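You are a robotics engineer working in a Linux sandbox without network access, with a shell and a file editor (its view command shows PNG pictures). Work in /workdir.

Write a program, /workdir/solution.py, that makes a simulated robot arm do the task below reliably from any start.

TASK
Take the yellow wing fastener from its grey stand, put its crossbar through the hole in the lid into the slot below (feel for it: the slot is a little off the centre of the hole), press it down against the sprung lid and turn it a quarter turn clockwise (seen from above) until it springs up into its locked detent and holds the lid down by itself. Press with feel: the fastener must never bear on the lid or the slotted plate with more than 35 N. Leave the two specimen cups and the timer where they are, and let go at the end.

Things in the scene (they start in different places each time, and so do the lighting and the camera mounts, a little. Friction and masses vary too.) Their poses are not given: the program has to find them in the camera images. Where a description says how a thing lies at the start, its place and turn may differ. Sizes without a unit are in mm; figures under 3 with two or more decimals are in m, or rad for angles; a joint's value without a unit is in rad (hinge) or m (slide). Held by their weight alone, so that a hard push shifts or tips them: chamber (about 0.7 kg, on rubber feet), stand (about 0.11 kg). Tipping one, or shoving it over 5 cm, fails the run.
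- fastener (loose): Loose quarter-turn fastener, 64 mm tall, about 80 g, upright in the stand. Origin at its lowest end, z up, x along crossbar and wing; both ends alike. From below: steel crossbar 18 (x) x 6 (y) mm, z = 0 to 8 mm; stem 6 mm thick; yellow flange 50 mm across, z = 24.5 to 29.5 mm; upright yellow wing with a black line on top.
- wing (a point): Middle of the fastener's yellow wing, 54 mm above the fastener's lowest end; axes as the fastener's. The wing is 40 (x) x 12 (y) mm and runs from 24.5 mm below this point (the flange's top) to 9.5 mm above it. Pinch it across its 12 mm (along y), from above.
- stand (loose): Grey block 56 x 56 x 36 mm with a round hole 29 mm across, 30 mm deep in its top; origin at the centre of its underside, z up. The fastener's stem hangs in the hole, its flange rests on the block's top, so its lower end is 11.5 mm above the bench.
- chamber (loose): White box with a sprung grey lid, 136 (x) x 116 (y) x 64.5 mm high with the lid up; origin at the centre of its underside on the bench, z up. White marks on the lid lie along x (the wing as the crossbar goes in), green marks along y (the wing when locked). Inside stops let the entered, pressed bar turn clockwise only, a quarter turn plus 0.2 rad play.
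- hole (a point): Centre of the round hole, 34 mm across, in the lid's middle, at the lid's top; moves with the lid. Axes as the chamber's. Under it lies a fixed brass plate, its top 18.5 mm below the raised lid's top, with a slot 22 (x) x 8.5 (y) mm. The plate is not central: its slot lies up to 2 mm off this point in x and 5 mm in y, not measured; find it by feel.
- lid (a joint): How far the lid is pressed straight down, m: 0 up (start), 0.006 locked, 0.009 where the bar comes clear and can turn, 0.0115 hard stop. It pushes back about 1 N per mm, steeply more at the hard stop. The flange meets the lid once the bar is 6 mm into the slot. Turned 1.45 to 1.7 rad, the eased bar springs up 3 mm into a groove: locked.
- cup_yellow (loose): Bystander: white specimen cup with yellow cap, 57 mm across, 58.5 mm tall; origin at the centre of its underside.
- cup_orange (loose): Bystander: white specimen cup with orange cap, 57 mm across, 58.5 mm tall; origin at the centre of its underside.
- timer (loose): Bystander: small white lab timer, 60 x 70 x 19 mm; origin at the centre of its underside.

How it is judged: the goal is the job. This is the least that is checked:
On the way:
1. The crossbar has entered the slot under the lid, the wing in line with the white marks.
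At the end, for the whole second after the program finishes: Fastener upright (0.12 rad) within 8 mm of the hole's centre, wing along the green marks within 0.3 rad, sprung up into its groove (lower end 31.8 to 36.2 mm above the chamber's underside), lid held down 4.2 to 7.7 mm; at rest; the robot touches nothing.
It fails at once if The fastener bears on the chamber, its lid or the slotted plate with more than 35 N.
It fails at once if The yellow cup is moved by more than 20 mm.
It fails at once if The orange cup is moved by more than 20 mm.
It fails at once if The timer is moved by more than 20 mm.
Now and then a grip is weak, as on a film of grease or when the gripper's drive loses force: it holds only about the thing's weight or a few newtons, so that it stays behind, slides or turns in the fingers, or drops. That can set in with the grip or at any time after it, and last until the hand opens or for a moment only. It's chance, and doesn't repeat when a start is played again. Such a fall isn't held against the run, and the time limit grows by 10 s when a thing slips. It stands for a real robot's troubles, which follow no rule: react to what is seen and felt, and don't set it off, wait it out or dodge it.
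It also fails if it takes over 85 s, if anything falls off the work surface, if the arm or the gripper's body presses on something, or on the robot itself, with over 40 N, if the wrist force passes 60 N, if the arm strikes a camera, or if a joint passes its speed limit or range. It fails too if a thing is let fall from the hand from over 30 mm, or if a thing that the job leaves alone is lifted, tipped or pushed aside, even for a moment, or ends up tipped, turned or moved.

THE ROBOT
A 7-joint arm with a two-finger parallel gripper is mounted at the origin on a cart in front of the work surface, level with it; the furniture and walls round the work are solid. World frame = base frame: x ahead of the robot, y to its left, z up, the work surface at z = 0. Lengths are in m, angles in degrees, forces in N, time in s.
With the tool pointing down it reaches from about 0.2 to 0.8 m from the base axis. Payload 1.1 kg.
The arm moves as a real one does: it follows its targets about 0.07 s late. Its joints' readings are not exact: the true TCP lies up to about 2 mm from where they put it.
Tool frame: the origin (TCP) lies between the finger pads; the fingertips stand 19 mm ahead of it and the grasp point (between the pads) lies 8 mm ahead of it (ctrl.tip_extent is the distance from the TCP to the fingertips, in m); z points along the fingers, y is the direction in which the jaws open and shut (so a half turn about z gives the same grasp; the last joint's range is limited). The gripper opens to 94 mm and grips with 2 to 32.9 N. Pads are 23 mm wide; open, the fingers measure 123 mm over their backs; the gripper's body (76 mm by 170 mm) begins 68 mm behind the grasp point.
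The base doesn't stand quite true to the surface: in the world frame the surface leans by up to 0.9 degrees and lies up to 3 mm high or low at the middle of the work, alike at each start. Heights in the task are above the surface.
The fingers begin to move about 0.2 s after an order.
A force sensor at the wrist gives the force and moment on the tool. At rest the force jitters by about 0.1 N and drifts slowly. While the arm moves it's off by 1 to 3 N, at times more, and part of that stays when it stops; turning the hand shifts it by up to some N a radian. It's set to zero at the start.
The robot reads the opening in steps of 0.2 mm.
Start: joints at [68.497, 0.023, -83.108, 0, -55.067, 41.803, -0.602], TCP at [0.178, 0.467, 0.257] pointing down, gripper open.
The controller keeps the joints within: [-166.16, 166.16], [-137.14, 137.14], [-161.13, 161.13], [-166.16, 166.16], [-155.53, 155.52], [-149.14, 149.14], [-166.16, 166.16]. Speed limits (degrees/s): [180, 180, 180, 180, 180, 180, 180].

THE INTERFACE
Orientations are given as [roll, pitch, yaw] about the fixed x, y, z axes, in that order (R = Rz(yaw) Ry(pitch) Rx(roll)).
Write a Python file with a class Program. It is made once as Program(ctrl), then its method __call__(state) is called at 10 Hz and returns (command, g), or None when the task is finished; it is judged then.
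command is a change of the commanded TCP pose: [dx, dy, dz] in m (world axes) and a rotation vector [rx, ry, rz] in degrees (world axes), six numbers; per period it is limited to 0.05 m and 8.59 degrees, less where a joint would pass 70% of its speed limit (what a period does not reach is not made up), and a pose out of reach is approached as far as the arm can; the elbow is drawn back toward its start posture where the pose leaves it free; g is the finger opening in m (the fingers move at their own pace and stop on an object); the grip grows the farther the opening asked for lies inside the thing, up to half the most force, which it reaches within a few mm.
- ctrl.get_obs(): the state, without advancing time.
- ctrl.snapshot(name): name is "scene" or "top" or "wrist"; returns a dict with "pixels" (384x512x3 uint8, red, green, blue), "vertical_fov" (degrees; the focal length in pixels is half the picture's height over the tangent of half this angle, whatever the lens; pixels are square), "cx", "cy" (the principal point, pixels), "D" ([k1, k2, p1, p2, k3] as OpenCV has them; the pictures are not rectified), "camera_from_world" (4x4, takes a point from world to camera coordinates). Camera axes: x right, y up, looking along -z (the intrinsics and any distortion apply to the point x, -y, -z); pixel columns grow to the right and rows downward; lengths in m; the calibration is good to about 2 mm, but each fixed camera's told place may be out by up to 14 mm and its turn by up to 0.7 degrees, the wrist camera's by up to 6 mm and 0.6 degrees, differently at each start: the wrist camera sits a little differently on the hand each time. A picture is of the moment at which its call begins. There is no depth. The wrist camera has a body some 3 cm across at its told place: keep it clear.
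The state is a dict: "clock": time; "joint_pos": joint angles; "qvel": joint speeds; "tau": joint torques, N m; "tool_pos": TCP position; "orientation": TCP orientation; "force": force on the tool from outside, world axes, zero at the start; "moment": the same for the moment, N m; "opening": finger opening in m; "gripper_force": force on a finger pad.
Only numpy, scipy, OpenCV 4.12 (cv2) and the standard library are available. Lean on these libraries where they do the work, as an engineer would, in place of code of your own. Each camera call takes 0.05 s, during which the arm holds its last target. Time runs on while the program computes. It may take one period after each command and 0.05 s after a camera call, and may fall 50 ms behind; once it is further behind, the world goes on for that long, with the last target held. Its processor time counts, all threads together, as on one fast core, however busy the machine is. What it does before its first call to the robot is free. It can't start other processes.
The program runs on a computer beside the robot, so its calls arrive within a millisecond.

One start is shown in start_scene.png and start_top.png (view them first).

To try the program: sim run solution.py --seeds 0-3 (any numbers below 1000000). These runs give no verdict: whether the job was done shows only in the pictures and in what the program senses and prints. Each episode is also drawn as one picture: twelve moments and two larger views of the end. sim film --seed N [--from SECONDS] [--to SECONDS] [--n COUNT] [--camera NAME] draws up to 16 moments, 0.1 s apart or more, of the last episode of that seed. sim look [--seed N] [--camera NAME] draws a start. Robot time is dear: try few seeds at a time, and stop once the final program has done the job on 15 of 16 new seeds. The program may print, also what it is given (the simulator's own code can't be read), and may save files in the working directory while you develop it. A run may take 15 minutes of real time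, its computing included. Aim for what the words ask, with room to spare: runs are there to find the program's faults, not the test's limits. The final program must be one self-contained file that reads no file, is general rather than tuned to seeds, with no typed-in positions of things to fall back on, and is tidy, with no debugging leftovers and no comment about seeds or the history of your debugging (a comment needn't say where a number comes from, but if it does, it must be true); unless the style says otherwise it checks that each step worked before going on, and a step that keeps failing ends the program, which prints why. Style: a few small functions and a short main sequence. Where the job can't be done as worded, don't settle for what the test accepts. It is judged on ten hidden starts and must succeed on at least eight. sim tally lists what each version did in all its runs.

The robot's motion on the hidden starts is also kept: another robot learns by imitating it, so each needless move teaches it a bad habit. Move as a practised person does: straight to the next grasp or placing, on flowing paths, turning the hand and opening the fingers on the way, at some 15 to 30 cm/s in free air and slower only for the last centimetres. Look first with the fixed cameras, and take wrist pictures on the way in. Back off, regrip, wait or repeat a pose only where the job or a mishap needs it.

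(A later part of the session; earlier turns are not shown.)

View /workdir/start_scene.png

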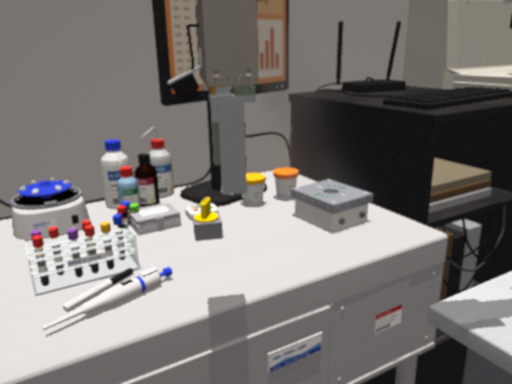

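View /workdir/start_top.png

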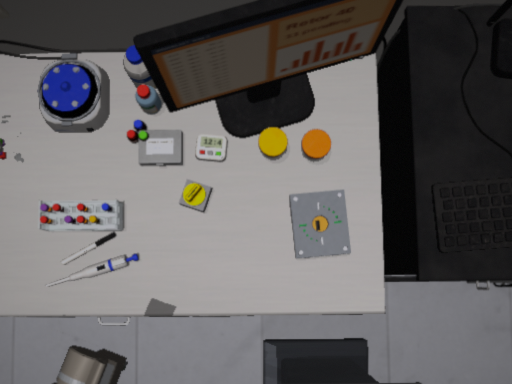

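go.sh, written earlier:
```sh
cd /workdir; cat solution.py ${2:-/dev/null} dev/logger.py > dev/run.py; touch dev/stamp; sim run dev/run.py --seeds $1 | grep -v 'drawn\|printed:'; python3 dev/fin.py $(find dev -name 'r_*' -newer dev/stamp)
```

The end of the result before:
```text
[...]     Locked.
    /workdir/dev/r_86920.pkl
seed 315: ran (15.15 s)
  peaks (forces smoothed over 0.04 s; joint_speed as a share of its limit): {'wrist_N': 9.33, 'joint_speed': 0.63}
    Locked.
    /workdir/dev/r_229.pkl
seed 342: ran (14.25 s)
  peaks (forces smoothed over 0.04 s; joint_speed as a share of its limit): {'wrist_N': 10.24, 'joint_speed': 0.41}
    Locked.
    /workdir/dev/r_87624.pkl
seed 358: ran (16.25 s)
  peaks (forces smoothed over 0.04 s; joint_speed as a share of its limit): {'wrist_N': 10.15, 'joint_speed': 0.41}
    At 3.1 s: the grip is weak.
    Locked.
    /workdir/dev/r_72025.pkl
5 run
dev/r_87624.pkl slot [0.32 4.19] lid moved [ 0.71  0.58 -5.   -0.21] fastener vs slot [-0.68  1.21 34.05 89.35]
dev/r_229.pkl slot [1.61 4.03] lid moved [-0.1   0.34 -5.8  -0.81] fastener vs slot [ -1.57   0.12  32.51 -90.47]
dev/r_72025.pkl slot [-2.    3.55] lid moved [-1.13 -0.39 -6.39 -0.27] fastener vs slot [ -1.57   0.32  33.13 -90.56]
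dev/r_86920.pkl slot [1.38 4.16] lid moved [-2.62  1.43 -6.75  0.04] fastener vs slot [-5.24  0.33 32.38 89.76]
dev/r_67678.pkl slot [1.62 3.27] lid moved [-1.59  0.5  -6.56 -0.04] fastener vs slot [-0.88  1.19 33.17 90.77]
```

```bash
cd /workdir && cat solution.py && cat dev/go.sh && sim tally
```

```bash
cd /workdir && bash dev/go.sh 400-407
```

```text
"""Fit the quarter-turn fastener: pick it from its stand, enter the slot, press, turn, let go.

The top camera gives rough places, the wrist camera refines them on the way in, and the wrist
force guides the bar into the slot, sets the depth of the press and shows that the detent caught.
"""
from collections import deque
from itertools import combinations, permutations

import cv2
import numpy as np
from scipy.optimize import least_squares
from scipy.spatial.transform import Rotation

MM = 0.001
UP = np.array([0.0, 0.0, 1.0])

# The fastener, heights above its lowest end.
FLANGE_RADIUS, FLANGE_BOTTOM, FLANGE_TOP = 25 * MM, 24.5 * MM, 29.5 * MM
WING_TOP, WING_THICKNESS = 63.5 * MM, 12 * MM
END_IN_STAND = 11.5 * MM

# The chamber; MARKS are the centres of the lid's green bars and dots, about the hole.
LID_TOP, HOLE_RADIUS, PLATE_DEPTH = 64.5 * MM, 17 * MM, 18.5 * MM
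SPRING = 1 / MM  # N/m
LID_IN_GROOVE, LID_PRESSED, LID_STOP = 7.7 * MM, 10.3 * MM, 11.5 * MM  # the bar is clear from 9 mm on
SLOT_RANGE = np.array([2, 5, 0]) * MM
MARK_RADIUS, MARK_ANGLES = 37 * MM, np.radians([-18, -36, -54, -72, -90, 162, 144, 126, 108, 90])
MARKS = MARK_RADIUS * np.c_[np.cos(MARK_ANGLES), np.sin(MARK_ANGLES), np.zeros(10)]
BARS = MARKS[[4, 9]]

# Two screw holes on the hand that the wrist camera always sees, in the tool frame.
SCREWS = np.array([[-51.2, 6.9, -84.3], [-51.2, -8.35, -84.3]]) * MM


def about_z(yaw):
    return Rotation.from_rotvec(yaw * UP).as_matrix()


def nearest_half_turn(yaw, reference):
    """The angle that equals yaw up to half turns and lies nearest the reference."""
    return reference + (yaw - reference + np.pi / 2) % np.pi - np.pi / 2


# ---------------------------------------------------------------- seeing
# A pose is the array [x, y, z, yaw]: of the fastener's lowest end, or of the lid's hole.

class View:
    """A picture with its camera model."""

    def __init__(self, shot):
        self.rgb = shot["pixels"].astype(np.float32)
        self.focal = len(self.rgb) / 2 / np.tan(np.radians(shot["vertical_fov"]) / 2)
        self.K = np.array([[self.focal, 0, shot["cx"]], [0, self.focal, shot["cy"]], [0, 0, 1]])
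        self.D = np.asarray(shot["D"], float)
        world_from_camera = np.linalg.inv(shot["camera_from_world"])
        self.axes, self.eye = world_from_camera[:3, :3] * [1, -1, -1], world_from_camera[:3, 3]
        red, green, blue = cv2.split(self.rgb)
        self.yellow = (np.minimum(red, green) - blue) / (np.maximum(red, green) + 8)
        self.green = (green - np.maximum(red, blue)) / (green + 8)

    def pixels(self, points):
        local = (np.reshape(points, (-1, 3)) - self.eye) @ self.axes
        return cv2.projectPoints(local, np.zeros(3), np.zeros(3), self.K, self.D)[0][:, 0]

    def rays(self, pixels):
        flat = cv2.undistortPoints(np.reshape(pixels, (-1, 1, 2)).astype(float), self.K, self.D)
        return np.c_[flat[:, 0], np.ones(len(flat))] @ self.axes.T

    def at_height(self, rays, z):
        return self.eye + rays * (z - self.eye[2]) / rays[:, 2:]

    def sample(self, image, points):
        where = self.pixels(points).astype(np.float32)
        return cv2.remap(image, where[:, None], None, cv2.INTER_LINEAR)[:, 0]

    def yellow_outlines(self, level):
        outlines, _ = cv2.findContours(np.uint8(self.yellow > level), cv2.RETR_EXTERNAL, cv2.CHAIN_APPROX_NONE)
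        return [outline[:, 0] for outline in outlines if len(outline) > 25]


def patch_grid(half_x, half_y):
    """Points 0.5 mm apart on a level patch round the origin, its half sizes given in mm."""
    return np.mgrid[-half_x:half_x + 0.1:0.5, -half_y:half_y + 0.1:0.5, 0:1].reshape(3, -1).T * MM


def closed(image, size):
    """The image with dark details narrower than size pixels filled in."""
    return cv2.morphologyEx(image, cv2.MORPH_CLOSE, np.ones((size, size)))


def blob_centres(mask, least, most):
    _, _, stats, centres = cv2.connectedComponentsWithStats(np.uint8(mask))
    area = stats[:, cv2.CC_STAT_AREA]
    return centres[(area >= least) & (area <= most)]


def mount_error(view, tcp, tool_axes):
    """How far the wrist camera sits from its told place (tool frame), by the hand's screw holes."""
    grey = view.rgb.mean(axis=2)
    spots = blob_centres(grey < 0.55 * closed(grey, 23), 80, 260)
    screws = tcp + SCREWS @ tool_axes.T
    spots = spots[np.linalg.norm(spots - view.pixels(screws).mean(axis=0), axis=1) < 130]
    fits = []
    for pair in permutations(spots, 2):
        across = np.vstack([np.cross(np.eye(3), ray) for ray in view.rays(pair)])
        wanted = np.r_[across[:3] @ (screws[0] - view.eye), across[3:] @ (screws[1] - view.eye)]
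        shift = np.linalg.lstsq(across, wanted, rcond=None)[0]
        if np.linalg.norm(across @ shift - wanted) < 0.3 * MM and np.linalg.norm(shift) < 11 * MM:
            fits.append(shift @ tool_axes)
    return min(fits, key=np.linalg.norm, default=None)


def spot_fastener(view):
    """Rough pose of the upright fastener from above: a 50 mm yellow disc with dark streaks along the wing."""
    height, found = END_IN_STAND + FLANGE_TOP, []
    angles = np.linspace(0, 2 * np.pi, 24, endpoint=False)
    ring = np.c_[np.cos(angles), np.sin(angles), np.zeros(24)]
    for outline in view.yellow_outlines(0.22) + view.yellow_outlines(0.4):  # glare can pale the yellow
        rim = view.at_height(view.rays(outline), height)[:, :2]
        centre, radius = cv2.minEnclosingCircle(np.float32(rim / MM))
        centre = np.r_[np.array(centre) * MM, height]
        inside, outside = (view.sample(view.yellow, centre + r * MM * ring) for r in (20, 28))
        if abs(radius * MM - FLANGE_RADIUS) < 4 * MM and np.percentile(inside, 15) > 1.5 * np.median(outside):
            patch = view.sample(view.rgb, centre + patch_grid(15, 15))[:, :2].mean(axis=1).reshape(61, 61)
            dx, dy = np.gradient(patch / closed(patch, 13))
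            streaks = np.mean((dy - 1j * dx) ** 2)
            found.append((abs(streaks) * np.median(inside), np.r_[centre[:2], END_IN_STAND, np.angle(streaks) / 2]))
    return max(found, key=lambda item: item[0])[1] if found else None


def spot_lid(view):
    """Rough pose of the lid from above: two green bars in line, with the arcs of green dots between them."""
    def through(right, left):
        return np.r_[(left + right) / 2, np.arctan2(right[0] - left[0], left[1] - right[1])]

    def likeness(pose):
        def green(points):
            return np.maximum(view.sample(view.green, pose[:3] + points @ about_z(pose[3]).T), 0)
        return green(np.vstack([0.87 * BARS, 1.13 * BARS])).min() * np.median(green(MARKS))

    spots = blob_centres(view.green > 0.15, 6, 80)
    spots = view.at_height(view.rays(spots), LID_TOP) if len(spots) else []
    poses = [through(*pair) for pair in combinations(spots, 2)
             if abs(np.linalg.norm(pair[0] - pair[1]) - 2 * MARK_RADIUS) < 6 * MM]
    pose = max(poses, key=likeness, default=None)
    if pose is None or likeness(pose) < 0.005:
        return None
    for _ in range(3):  # centre on the two green bars
        bars = [pose[:3] + (bar + patch_grid(5, 11)) @ about_z(pose[3]).T for bar in BARS]
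        greens = [view.sample(view.green, bar) for bar in bars]
        pose = through(*(np.average(bar, 0, np.maximum(green - 0.3 * green.max(), 1e-9))
                         for bar, green in zip(bars, greens)))
    # Both ends are alike: take the one that leaves the arm's last joint room for the quarter turn.
    return np.r_[pose[:3], nearest_half_turn(pose[3], np.arctan2(pose[1], pose[0]) + np.radians(20))]


def spot_slot(view, lid):
    """Where to start feeling for the slot: the middle of the dark patch in the hole, in the lid's axes."""
    offsets = patch_grid(20, 20)
    plate = lid[:3] - (PLATE_DEPTH + 2 * MM) * UP + offsets @ about_z(lid[3]).T
    through = np.linalg.norm(view.at_height(plate - view.eye, lid[2]) - lid[:3], axis=1) < HOLE_RADIUS - 0.5 * MM
    red = view.sample(view.rgb, plate[through])[:, 0]
    darkness = np.maximum(0.65 * red.min() + 0.35 * np.percentile(red, 70) - red, 1e-9)
    return np.clip(np.average(offsets[through], 0, darkness), -SLOT_RANGE, SLOT_RANGE)


def fit_flange(view, guess):
    """The guess of the upright fastener's pose, with its place corrected by the flange's rim."""
    flange = guess[:3] + FLANGE_TOP * UP
    grey, yellow = np.percentile(view.sample(view.yellow, flange + 5 * patch_grid(10, 10)), [40, 95])
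    expected = view.pixels(flange)[0]
    outline = min(view.yellow_outlines(0.65 * grey + 0.35 * yellow), default=None,
                  key=lambda points: np.linalg.norm(points.mean(axis=0) - expected) / len(points))
    if outline is None:
        return None
    rays = view.rays(outline)

    def off_rim(end):
        radii = [np.linalg.norm(view.at_height(rays, end[2] + z)[:, :2] - end[:2], axis=1)
                 for z in (FLANGE_BOTTOM, FLANGE_TOP)]
        inset = 0.85 * (view.eye[2] - end[2] - FLANGE_TOP) / view.focal  # the outline runs inside the edge
        return np.minimum(*radii) + inset - FLANGE_RADIUS

    end = np.r_[view.at_height(rays, guess[2] + FLANGE_TOP)[:, :2].mean(axis=0), guess[2]]
    for scale in (1.5 * MM, 0.4 * MM):
        end = least_squares(off_rim, end, loss="cauchy", f_scale=scale, x_scale=MM, max_nfev=20).x
    round_enough = np.mean(np.abs(off_rim(end)) < 0.7 * MM) > 0.55
    near = np.all(np.abs(end - guess[:3]) < np.array([45, 45, 20]) * MM)
    return np.r_[end, guess[3]] if round_enough and near else None


def fit_fastener(view, guess):
    """Pose of the upright fastener in a sharp picture: the flange's rim and the wing's black line."""
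    pose = fit_flange(view, guess)
    if pose is None:
        return None
    chroma = view.rgb[..., :2].min(axis=2) - view.rgb[..., 2]
    around = closed(chroma, 7)
    black = np.argwhere((chroma < 0.3 * around) & (around > 20))[:, ::-1]
    if len(black) == 0:
        return None
    line = view.at_height(view.rays(black), pose[2] + WING_TOP)[:, :2] - pose[:2]
    line = line[np.linalg.norm(line, axis=1) < 19 * MM]
    if len(line) < 20:
        return None
    dx, dy, x, y = cv2.fitLine(np.float32(line / MM), cv2.DIST_L1, 0, 0.01, 0.001)[:, 0]
    return np.r_[pose[:3], np.arctan2(dy, dx)] if abs(x * dy - y * dx) < 3 else None


def fit_lid(view, guess, free):
    """Pose of the lid from its green marks; only the first `free` numbers of the guess are changed."""
    spots = blob_centres((view.green > 0.22) & (view.rgb[..., 1] > 30), 8, 400)
    if len(spots) <= free:
        return None
    rays = view.rays(spots)

    def misses(trial):
        pose = np.r_[trial, guess[free:]]
        marks = pose[:3] + MARKS @ about_z(pose[3]).T
        gaps = (view.at_height(rays, pose[2])[:, None] - marks)[..., :2]
        return gaps[np.arange(len(gaps)), np.linalg.norm(gaps, axis=2).argmin(axis=1)]

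    centres = view.at_height(rays, guess[2])[:, None] - MARKS @ about_z(guess[3]).T
    best = min((np.r_[centre, guess[3]][:free] for centre in centres.reshape(-1, 3)),
               key=lambda trial: np.minimum(np.linalg.norm(misses(trial), axis=1), 4 * MM).sum())
    for scale in (2 * MM, 0.3 * MM):
        best = least_squares(lambda trial: misses(trial).ravel(), best, loss="cauchy", f_scale=scale,
                             x_scale=[MM, MM, MM, 0.03][:free], max_nfev=20).x
    matched = np.sum(np.linalg.norm(misses(best), axis=1) < 0.7 * MM)
    near = np.all(np.abs(best - guess[:free]) < [20 * MM, 20 * MM, 8 * MM, 0.06][:free])
    return np.r_[best, guess[free:]] if matched > free and near else None


# ---------------------------------------------------------------- moving

TICK = 0.1
MOST_PER_TICK = np.array([0.035, 0.035, 0.02, np.radians(8.5)])
RISE = np.array([0.0, 0.0, 1.0, 0.0])
OPEN, SHUT = 42 * MM, 0.0
TIP_GAP = 3.5 * MM  # fingertips over the flange: if the wing slides, they still press it down
DEAD_BAND = 3.5 * MM  # joint friction: how far the command leads before the arm follows
TURN_RATE = 0.9  # rad/s on average, so that the peak stays inside the limit per period
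TOUCH, BUMP, JAM = 2.5, 9.0, 22.0  # N at the wrist
FIRM, WEIGHT = 8.0, 0.8  # N: the least pad force of a sound grip; the fastener's weight
# Corners of the search for the slot, about the first guess, in the lid's axes.
SWEEP = np.array([[0, 2.5], [0, -2.5], [2.5, -3], [2.5, 3], [-2.5, 3], [-2.5, -3], [0, -9], [0, 5]]) * MM
FAR_LOOK, CLOSE_LOOK = -0.55, 0.05  # s after the end of the stroke across
ATTEMPTS = 6


class Mishap(Exception):
    """A step did not work."""


def ease(t, start, duration):
    return (1 - np.cos(np.pi * np.clip((t - start) / duration, 0, 1))) / 2


def unit(vector):
    return vector / max(np.linalg.norm(vector), 1e-9)


def backward(hand, distance):
    """The shift that draws the hand back along the wing, bringing the wrist camera over its target."""
    return distance * np.array([np.cos(hand[3]), np.sin(hand[3]), 0, 0])


class Program:
    """Each step is a generator that yields one command per period; the tool always points down."""

    def __init__(self, ctrl):
        self.ctrl = ctrl
        self.reach = FLANGE_TOP + TIP_GAP + ctrl.tip_extent  # TCP above the fastener's lowest end
        self.fingers, self.mount, self.zero = OPEN, None, np.zeros(3)
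        self.seen_close = self.lid_confirmed = self.entered = False
        self.forces = deque(maxlen=15)
        self.script = self.main()

    def __call__(self, state):
        self.state, self.tcp = state, state["tool_pos"]
        self.forces.append(state["force"])
        return next(self.script, None)

    @property
    def load(self):
        return self.state["force"] - self.zero

    def distance_to(self, pose):
        return np.linalg.norm(self.tcp[:2] - pose[:2])

    def holding(self):
        return self.fingers == SHUT and self.state["opening"] > WING_THICKNESS / 2

    def check_grip(self):
        if not self.holding():
            raise Mishap("the fastener slipped out of the fingers")
        if abs(self.state["opening"] - WING_THICKNESS) > 2 * MM:
            raise Mishap("the wing is not flat between the fingers")

    def check_clear(self):
        if np.linalg.norm(self.load) > BUMP:
            raise Mishap("the hand struck something")

    def wrist_view(self):
        view = View(self.ctrl.snapshot("wrist"))
        axes = Rotation.from_euler("xyz", self.state["orientation"], degrees=True).as_matrix()
        if self.mount is None:
            self.mount = mount_error(view, self.tcp, axes)
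        if self.mount is not None:
            view.eye = view.eye + axes @ self.mount
        return view

    def hand_on_fastener(self):
        yaw = nearest_half_turn(self.fastener[3], self.lid[3] - (1.25 if self.entered else 1) * np.pi)
        return np.r_[self.fastener[:3] + self.reach * UP, yaw]

    def hand_on_slot(self):
        position = self.lid[:3] + about_z(self.lid[3]) @ self.slot + (self.reach - PLATE_DEPTH) * UP
        return np.r_[position, self.lid[3] - np.pi]

    def carry_height(self):
        return self.lid[2] + self.reach + 27 * MM

    def step(self, pose):
        change = np.clip(pose - self.target, -MOST_PER_TICK, MOST_PER_TICK)
        self.target = self.target + change
        return np.r_[change[:3], 0, 0, np.degrees(change[3])], self.fingers

    def lift(self, dz):
        return self.step(self.target + dz * RISE)

    def travel(self, goal, height, looks=(), guard=lambda: None):
        """To a safe height, across and down to the goal, as overlapping strokes.

        Each look is (seconds after the end of the stroke across, function that gives a better goal).
        """
        start, looks = self.target.copy(), list(looks)
        rise, across, drop = height - start[2], (goal - start) * (1 - RISE), height - goal[2]
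        crossing = max(0.5 + np.linalg.norm(across[:2]) / 0.24, abs(across[3]) / TURN_RATE)
        if rise > 10 * MM:
            outward = 3 * MM * unit(start * [1, 1, 0, 0])  # the shoulder lags at lift-off and draws the hand in
            over, strokes = 0.4 + crossing, [(rise * RISE, 0, 0.8), (outward, 0, 0.3), (-outward, 0.3, 0.3)]
        else:
            over, strokes = crossing, [(rise * RISE, 0, crossing)]
        strokes += [(across, over - crossing, crossing), (-drop * RISE, over - 0.3, 0.3 + drop / 0.085)]
        t = 0.0
        while t < max(begin + duration for _, begin, duration in strokes) - TICK / 3:
            guard()
            if looks and t >= over + looks[0][0]:
                better = looks.pop(0)[1]()
                strokes.append((better - goal, t, max(0.45, abs(better[3] - goal[3]) / TURN_RATE)))
                goal = better
            t += TICK
            yield self.step(start + sum(shift * ease(t, begin, duration) for shift, begin, duration in strokes))

    def open_fingers(self):
        self.fingers = OPEN
        for _ in range(10):
            if self.state["opening"] > 20 * MM:
                break
            yield self.lift(0)

    def approach(self):
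        """Bring the open fingers round the wing. Motion blurs the first look, so a second follows close by."""
        def far_look():
            seen = fit_flange(self.wrist_view(), self.fastener)
            if seen is None:
                raise Mishap("the wrist camera does not show the fastener")
            self.fastener = seen
            return self.hand_on_fastener() + short

        def close_look():
            if not self.find_fastener():
                raise Mishap("the wrist camera does not show the wing")
            return self.hand_on_fastener()

        goal = self.hand_on_fastener()
        short = backward(goal, 20 * MM)
        if self.seen_close:
            yield from self.travel(goal, min(self.target[2], goal[2] + 60 * MM), guard=self.check_clear)
        else:
            looks = [(FAR_LOOK, far_look), (CLOSE_LOOK, close_look)]
            yield from self.travel(goal + short, goal[2] + 65 * MM, looks, self.check_clear)

    def find_fastener(self):
        seen = fit_fastener(self.wrist_view(), self.fastener)
        if seen is None:
            return False
        if not self.seen_close:
            self.lid[:2] += seen[:2] - self.from_top[:2]  # the top camera's error is common to both
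        self.fastener, self.seen_close = seen, True
        return True

    def grip(self):
        self.fingers = SHUT
        for _ in range(10):
            if self.state["opening"] > 20 * MM:
                self.zero = self.state["force"] - WEIGHT * UP
            yield self.lift(0)
            if self.state["gripper_force"] > FIRM:
                break
        self.check_grip()

    def carry(self):
        """Take the bar into the lid's hole. Stopping short until the last look spares the arm a reversal."""
        def look(free):
            seen = fit_lid(self.wrist_view(), self.lid, free)
            if seen is not None:
                self.lid, self.lid_confirmed = seen, True
            elif free == 2 and not self.lid_confirmed:
                raise Mishap("the wrist camera does not show the lid's marks")
            return self.hand_on_slot() + hover

        def guard():
            self.check_grip()
            self.check_clear()
            if self.state["gripper_force"] < FIRM and self.distance_to(self.fastener) < 10 * MM:
                raise Mishap("the grip is weak")

        hover, short = 10 * MM * RISE, 3 * MM * unit((self.target - self.lid) * [1, 1, 0, 0])
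        looks = [(FAR_LOOK, lambda: look(4) + short), (CLOSE_LOOK, lambda: look(2))]
        yield self.lift(DEAD_BAND)
        yield from self.travel(self.hand_on_slot() + hover + short, self.carry_height(), looks, guard)
        self.zero = np.median(self.forces, axis=0)

    def press(self, depth):
        """Lower until the load is the spring's at this lid depth; false if it came from the hard plate instead.

        The fastener may have slid in the fingers, so a high stop is judged by how gradually the load grew.
        """
        plate, lightly_at, unloaded = self.hand_on_slot()[2], self.tcp[2], [self.zero] * 3
        while self.load[2] < SPRING * (depth - 0.6 * MM):  # the arm runs on a little
            self.check_grip()
            if self.tcp[2] < plate - 27 * MM:
                raise Mishap("the lid does not push back")
            self.entered |= self.tcp[2] < plate - 8 * MM
            sideways, upward = self.load * [1, 1, 0], self.load[2]
            move = -np.interp(upward, [TOUCH, 5, 6.5], [1.5, 1.3, 0.7]) * MM * UP
            if upward < 6.5:
                lightly_at = self.tcp[2]
            if upward < TOUCH and np.linalg.norm(sideways) > TOUCH:  # give way to the slot's wall
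                move += 0.6 * MM * unit(sideways)
            elif upward < TOUCH / 2:
                unloaded.append(self.state["force"])
                self.zero = np.median(unloaded, axis=0)
            yield self.step(self.target + np.r_[move, 0])
        if self.tcp[2] > plate + 5 * MM and lightly_at - self.tcp[2] > 2.3 * MM:
            raise Mishap("the bar missed the hole")
        self.entered |= lightly_at - self.tcp[2] > 2.3 * MM
        return self.entered

    def slide(self, corners):
        """Slide the bar over the plate from corner to corner until the load goes: it has dropped in."""
        last, deadline = self.tcp, self.state["clock"] + 20
        yield self.lift(1.5 * MM)
        while self.load[2] > TOUCH:
            self.check_grip()
            if not corners or self.state["clock"] > deadline or np.linalg.norm(self.load) > JAM:
                raise Mishap("the bar does not find the slot")
            ahead = corners[0] - self.tcp[:2]
            if np.linalg.norm(ahead) < 1 * MM or self.load[:2] @ unit(ahead) < -5:
                corners.pop(0)
            stuck, last = np.linalg.norm(self.tcp[:2] - last[:2]) < 0.15 * MM, self.tcp
            upward = np.interp(self.load[2], [3, 4.5, 9, 12], [-0.4, 0, 0, 0.6])
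            yield self.step(self.target + np.r_[(0.9 if stuck else 0.5) * unit(ahead), upward, 0] * MM)
        lead = self.target[:2] - self.tcp[:2]
        yield self.step(self.target - np.r_[lead / 2, 0, 0])  # halts the slide

    def insert(self):
        """Press the bar through the slot, feeling for it if the bar lands on the plate."""
        corners = list(self.hand_on_slot()[:2] + SWEEP @ about_z(self.lid[3])[:2, :2].T)
        for _ in range(len(SWEEP)):
            if (yield from self.press(LID_PRESSED)):
                return
            yield from self.slide(corners)
        raise Mishap("the bar does not stay in the slot")

    def turn(self):
        """Turn clockwise to the green marks, taking the wind-up out of the joints meanwhile."""
        start, angle = self.target.copy(), self.lid[3] - 1.5 * np.pi - self.target[3]
        duration = max(0.2 + abs(angle) / TURN_RATE, 0.5)
        for t in np.arange(TICK, duration + TICK, TICK):
            self.check_grip()
            if np.linalg.norm(self.load) > JAM or abs(self.state["moment"][2]) > 0.3:
                raise Mishap("the fastener jams")
            yield self.step(start + [0, 0, DEAD_BAND * ease(t, 0.1, 0.4), angle * ease(t, 0, duration)])

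    def ease_off(self, depth):
        """Rise while the lid follows, then open; true if it follows so far that the bar is in its groove."""
        bottom, sprung = self.tcp[2], False
        while not sprung and self.load[2] > TOUCH and self.target[2] < bottom + 25 * MM:
            yield self.lift(0.8 * MM if self.tcp[2] > bottom + 0.2 * MM else 1.3 * MM)
            sprung = self.tcp[2] - bottom > depth - LID_IN_GROOVE and self.load[2] > TOUCH
        self.fastener = np.r_[self.tcp - self.reach * UP, self.target[3]]
        self.fingers = OPEN
        yield self.lift(-DEAD_BAND)  # halts the rise
        return sprung

    def put_back(self):
        """Lower the held fastener to where it was taken from; true if it arrives there in the fingers."""
        def guard():
            if not self.holding() or self.load[2] < -2 * TOUCH:
                raise Mishap("the fastener does not come along")

        home = self.hand_on_fastener()
        if self.distance_to(home) > 10 * MM:
            above = home + 50 * MM * RISE
            try:
                yield from self.travel(above, max(self.carry_height(), above[2]), guard=guard)
            except Mishap:
                return False
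        pose = np.r_[home[:2], min(self.target[2], self.tcp[2] + 10 * MM), home[3]]
        while self.holding() and self.load[2] < 2 * TOUCH and pose[2] > home[2] - DEAD_BAND:
            pose[2] -= 2.5 * MM if pose[2] > home[2] + 12 * MM else 1.5 * MM
            yield self.step(pose)
        return self.holding() and self.tcp[2] < home[2] + 15 * MM

    def recover(self):
        """After a mishap, leave the fastener supported; true if it then stands between the open fingers."""
        if self.holding() and self.entered:
            yield from self.ease_off(LID_PRESSED)
        elif self.holding() and (yield from self.put_back()):
            yield from self.open_fingers()
            return True
        elif self.distance_to(self.lid) < 50 * MM:  # left on the chamber, so look for it there
            self.fastener = self.hand_on_slot() - (self.reach + 6 * MM) * RISE
        return False

    def draw_back(self):
        """Let go and rise to where the wrist camera sees the fastener whole."""
        yield from self.open_fingers()
        for _ in range(10):
            if self.load[2] < TOUCH:
                break
            yield self.lift(1.3 * MM)  # gently, while the fingertips still bear on the flange
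        away = np.r_[self.fastener[:3] + (self.reach + 70 * MM) * UP, self.target[3]]
        yield from self.travel(away + backward(away, 25 * MM), away[2])
        yield self.lift(0)

    def looks_locked(self):
        """Whether the fastener, as last seen, is deep in the slot with its wing along the green marks."""
        depth = self.lid[2] - PLATE_DEPTH - self.fastener[2]
        self.entered = self.distance_to(self.lid) < 50 * MM and depth > 3 * MM
        askew = nearest_half_turn(self.fastener[3] - self.lid[3] - np.pi / 2, 0)
        return self.entered and 9 * MM < depth < 16 * MM and abs(askew) < 0.13

    def main(self):
        self.target = np.r_[self.tcp, np.radians(self.state["orientation"][2])]
        top = View(self.ctrl.snapshot("top"))
        self.fastener, self.lid = spot_fastener(top), spot_lid(top)
        if self.fastener is None or self.lid is None:
            print("Stopped: the top camera does not show the fastener and the lid.")
            return
        self.from_top, self.slot = self.fastener, spot_slot(top, self.lid)

        for _ in range(ATTEMPTS):
            try:
                yield from self.approach()
                yield from self.grip()
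                depth = LID_STOP if self.entered else LID_PRESSED  # a second try presses right down
                if self.entered:
                    yield from self.press(depth)
                else:
                    yield from self.carry()
                    yield from self.insert()
                yield from self.turn()
                sprung = yield from self.ease_off(depth)
            except Mishap as mishap:
                print(f"At {self.state['clock']:.1f} s: {mishap}.")
                sprung = False
                if (yield from self.recover()):
                    continue
            yield from self.draw_back()
            if not self.find_fastener():
                print("Stopped: the fastener is not upright where it was left.")
                return
            if self.looks_locked() and sprung:
                print("Locked.")
                return
        print(f"Stopped: not locked after {ATTEMPTS} attempts.")
cd /workdir; cat solution.py ${2:-/dev/null} dev/logger.py > dev/run.py; touch dev/stamp; sim run dev/run.py --seeds $1 | grep -v 'drawn\|printed:'; python3 dev/fin.py $(find dev -name 'r_*' -newer dev/stamp)
versions 1-6: 23 runs
version 7, dev/run.py: 4 runs, on seeds 2-5; peak wrist force 10 N, highest fall 0 mm, largest shift of a thing to be left alone 0 mm
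version 8, dev/run.py: 8 runs, on seeds 4,6-12; peak wrist force 13 N, highest fall 0 mm, largest shift of a thing to be left alone 0 mm
version 9, dev/run.py: 4 runs, on seeds 5,8-9,11; peak wrist force 11 N, highest fall 0 mm, largest shift of a thing to be left alone 0 mm
version 10, dev/run.py: 4 runs, on seeds 0,5,8,11; peak wrist force 15 N, highest fall 0 mm, largest shift of a thing to be left alone 1 mm
version 11, dev/run.py: 4 runs, on seeds 0,5,8,11; peak wrist force 13 N, highest fall 0 mm, largest shift of a thing to be left alone 1 mm
version 12, dev/run.py: 3 runs, on seeds 5,8,11; peak wrist force 11 N, highest fall 17 mm, largest shift of a thing to be left alone 1 mm
version 13, dev/run.py: 1 runs, on seeds 11; peak wrist force 13 N, highest fall 0 mm, largest shift of a thing to be left alone 0 mm
version 14, dev/run.py: 8 runs, on seeds 100-107; peak wrist force 62 N, highest fall 0 mm, largest shift of a thing to be left alone 10 mm
version 15, dev/run.py: 1 runs, on seeds 100; peak wrist force 10 N, highest fall 0 mm, largest shift of a thing to be left alone 0 mm
version 16, dev/run.py: 4 runs, on seeds 5,8,11,100; peak wrist force 16 N, highest fall 30 mm, largest shift of a thing to be left alone 122 mm
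version 17, dev/run.py: 8 runs, on seeds 200-207; peak wrist force 19 N, highest fall 7 mm, largest shift of a thing to be left alone 44 mm
version 18, dev/run.py: 5 runs, on seeds 206,300,315,342,358; peak wrist force 10 N, highest fall 0 mm, largest shift of a thing to be left alone 0 mm
The program as it stands hasn't run.
```

```text
seed 400: ran (13.95 s)
  peaks (forces smoothed over 0.04 s; joint_speed as a share of its limit): {'wrist_N': 9.55, 'joint_speed': 0.41}
    Locked.
    /workdir/dev/r_92832.pkl
seed 401: ran (14.25 s)
  peaks (forces smoothed over 0.04 s; joint_speed as a share of its limit): {'wrist_N': 10.21, 'joint_speed': 0.41}
    Locked.
    /workdir/dev/r_18407.pkl
seed 402: ran (13.85 s)
  peaks (forces smoothed over 0.04 s; joint_speed as a share of its limit): {'wrist_N': 10.33, 'joint_speed': 0.41}
    Locked.
    /workdir/dev/r_66520.pkl
seed 403: ran (11.3 s)
  peaks (forces smoothed over 0.04 s; joint_speed as a share of its limit): {'wrist_N': 12.48, 'joint_speed': 0.16}
    At 3.5 s: the grip is weak.
    At 5.7 s: the hand struck something.
    At 6.7 s: the hand struck something.
    At 7.8 s: the hand struck something.
    At 8.5 s: the hand struck something.
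    At 9.2 s: the hand struck something.
    Stopped: not locked after 6 attempts.
    /workdir/dev/r_73391.pkl
seed 404: ran (14.15 s)
  peaks (forces smoothed over 0.04 s; joint_speed as a share of its limit): {'wrist_N': 10.1, 'joint_speed': 0.41}
    Locked.
    /workdir/dev/r_79253.pkl
seed 405: ran (14.55 s)
  peaks (forces smoothed over 0.04 s; joint_speed as a share of its limit): {'wrist_N': 10.04, 'joint_speed': 0.41}
    Locked.
    /workdir/dev/r_89566.pkl
seed 406: ran (17.25 s)
  peaks (forces smoothed over 0.04 s; joint_speed as a share of its limit): {'wrist_N': 9.33, 'joint_speed': 0.41}
    At 3.6 s: the grip is weak.
    Locked.
    /workdir/dev/r_87268.pkl
seed 407: ran (14.25 s)
  peaks (forces smoothed over 0.04 s; joint_speed as a share of its limit): {'wrist_N': 10.12, 'joint_speed': 0.41}
    Locked.
    /workdir/dev/r_54435.pkl
8 run
dev/r_18407.pkl slot [2.   4.33] lid moved [-1.17 -0.82 -5.3  -0.22] fastener vs slot [ -0.4    0.17  34.47 -89.3 ]
dev/r_73391.pkl slot [1.52 3.75] lid moved None fastener vs slot None
dev/r_79253.pkl slot [-0.63  3.7 ] lid moved [-2.94 -0.37 -5.59 -0.06] fastener vs slot [ -1.9    0.1   34.31 -90.2 ]
dev/r_54435.pkl slot [-0.61  3.42] lid moved [-2.21  0.04 -6.52 -0.09] fastener vs slot [ -1.78   0.5   33.23 -89.35]
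dev/r_92832.pkl slot [-0.82  3.06] lid moved [-0.84  0.02 -6.16 -0.13] fastener vs slot [-0.09  1.03 32.94 89.4 ]
dev/r_87268.pkl slot [2.   4.29] lid moved [-2.32  1.08 -6.3  -0.05] fastener vs slot [-4.33  0.13 33.35 89.86]
dev/r_66520.pkl slot [0.6  3.53] lid moved [-1.52 -0.85 -5.98 -0.05] fastener vs slot [-0.37  0.   33.46 90.39]
dev/r_89566.pkl slot [0.42 3.85] lid moved [-1.49  0.72 -7.12 -0.59] fastener vs slot [ -0.31   0.38  32.17 -89.3 ]
```

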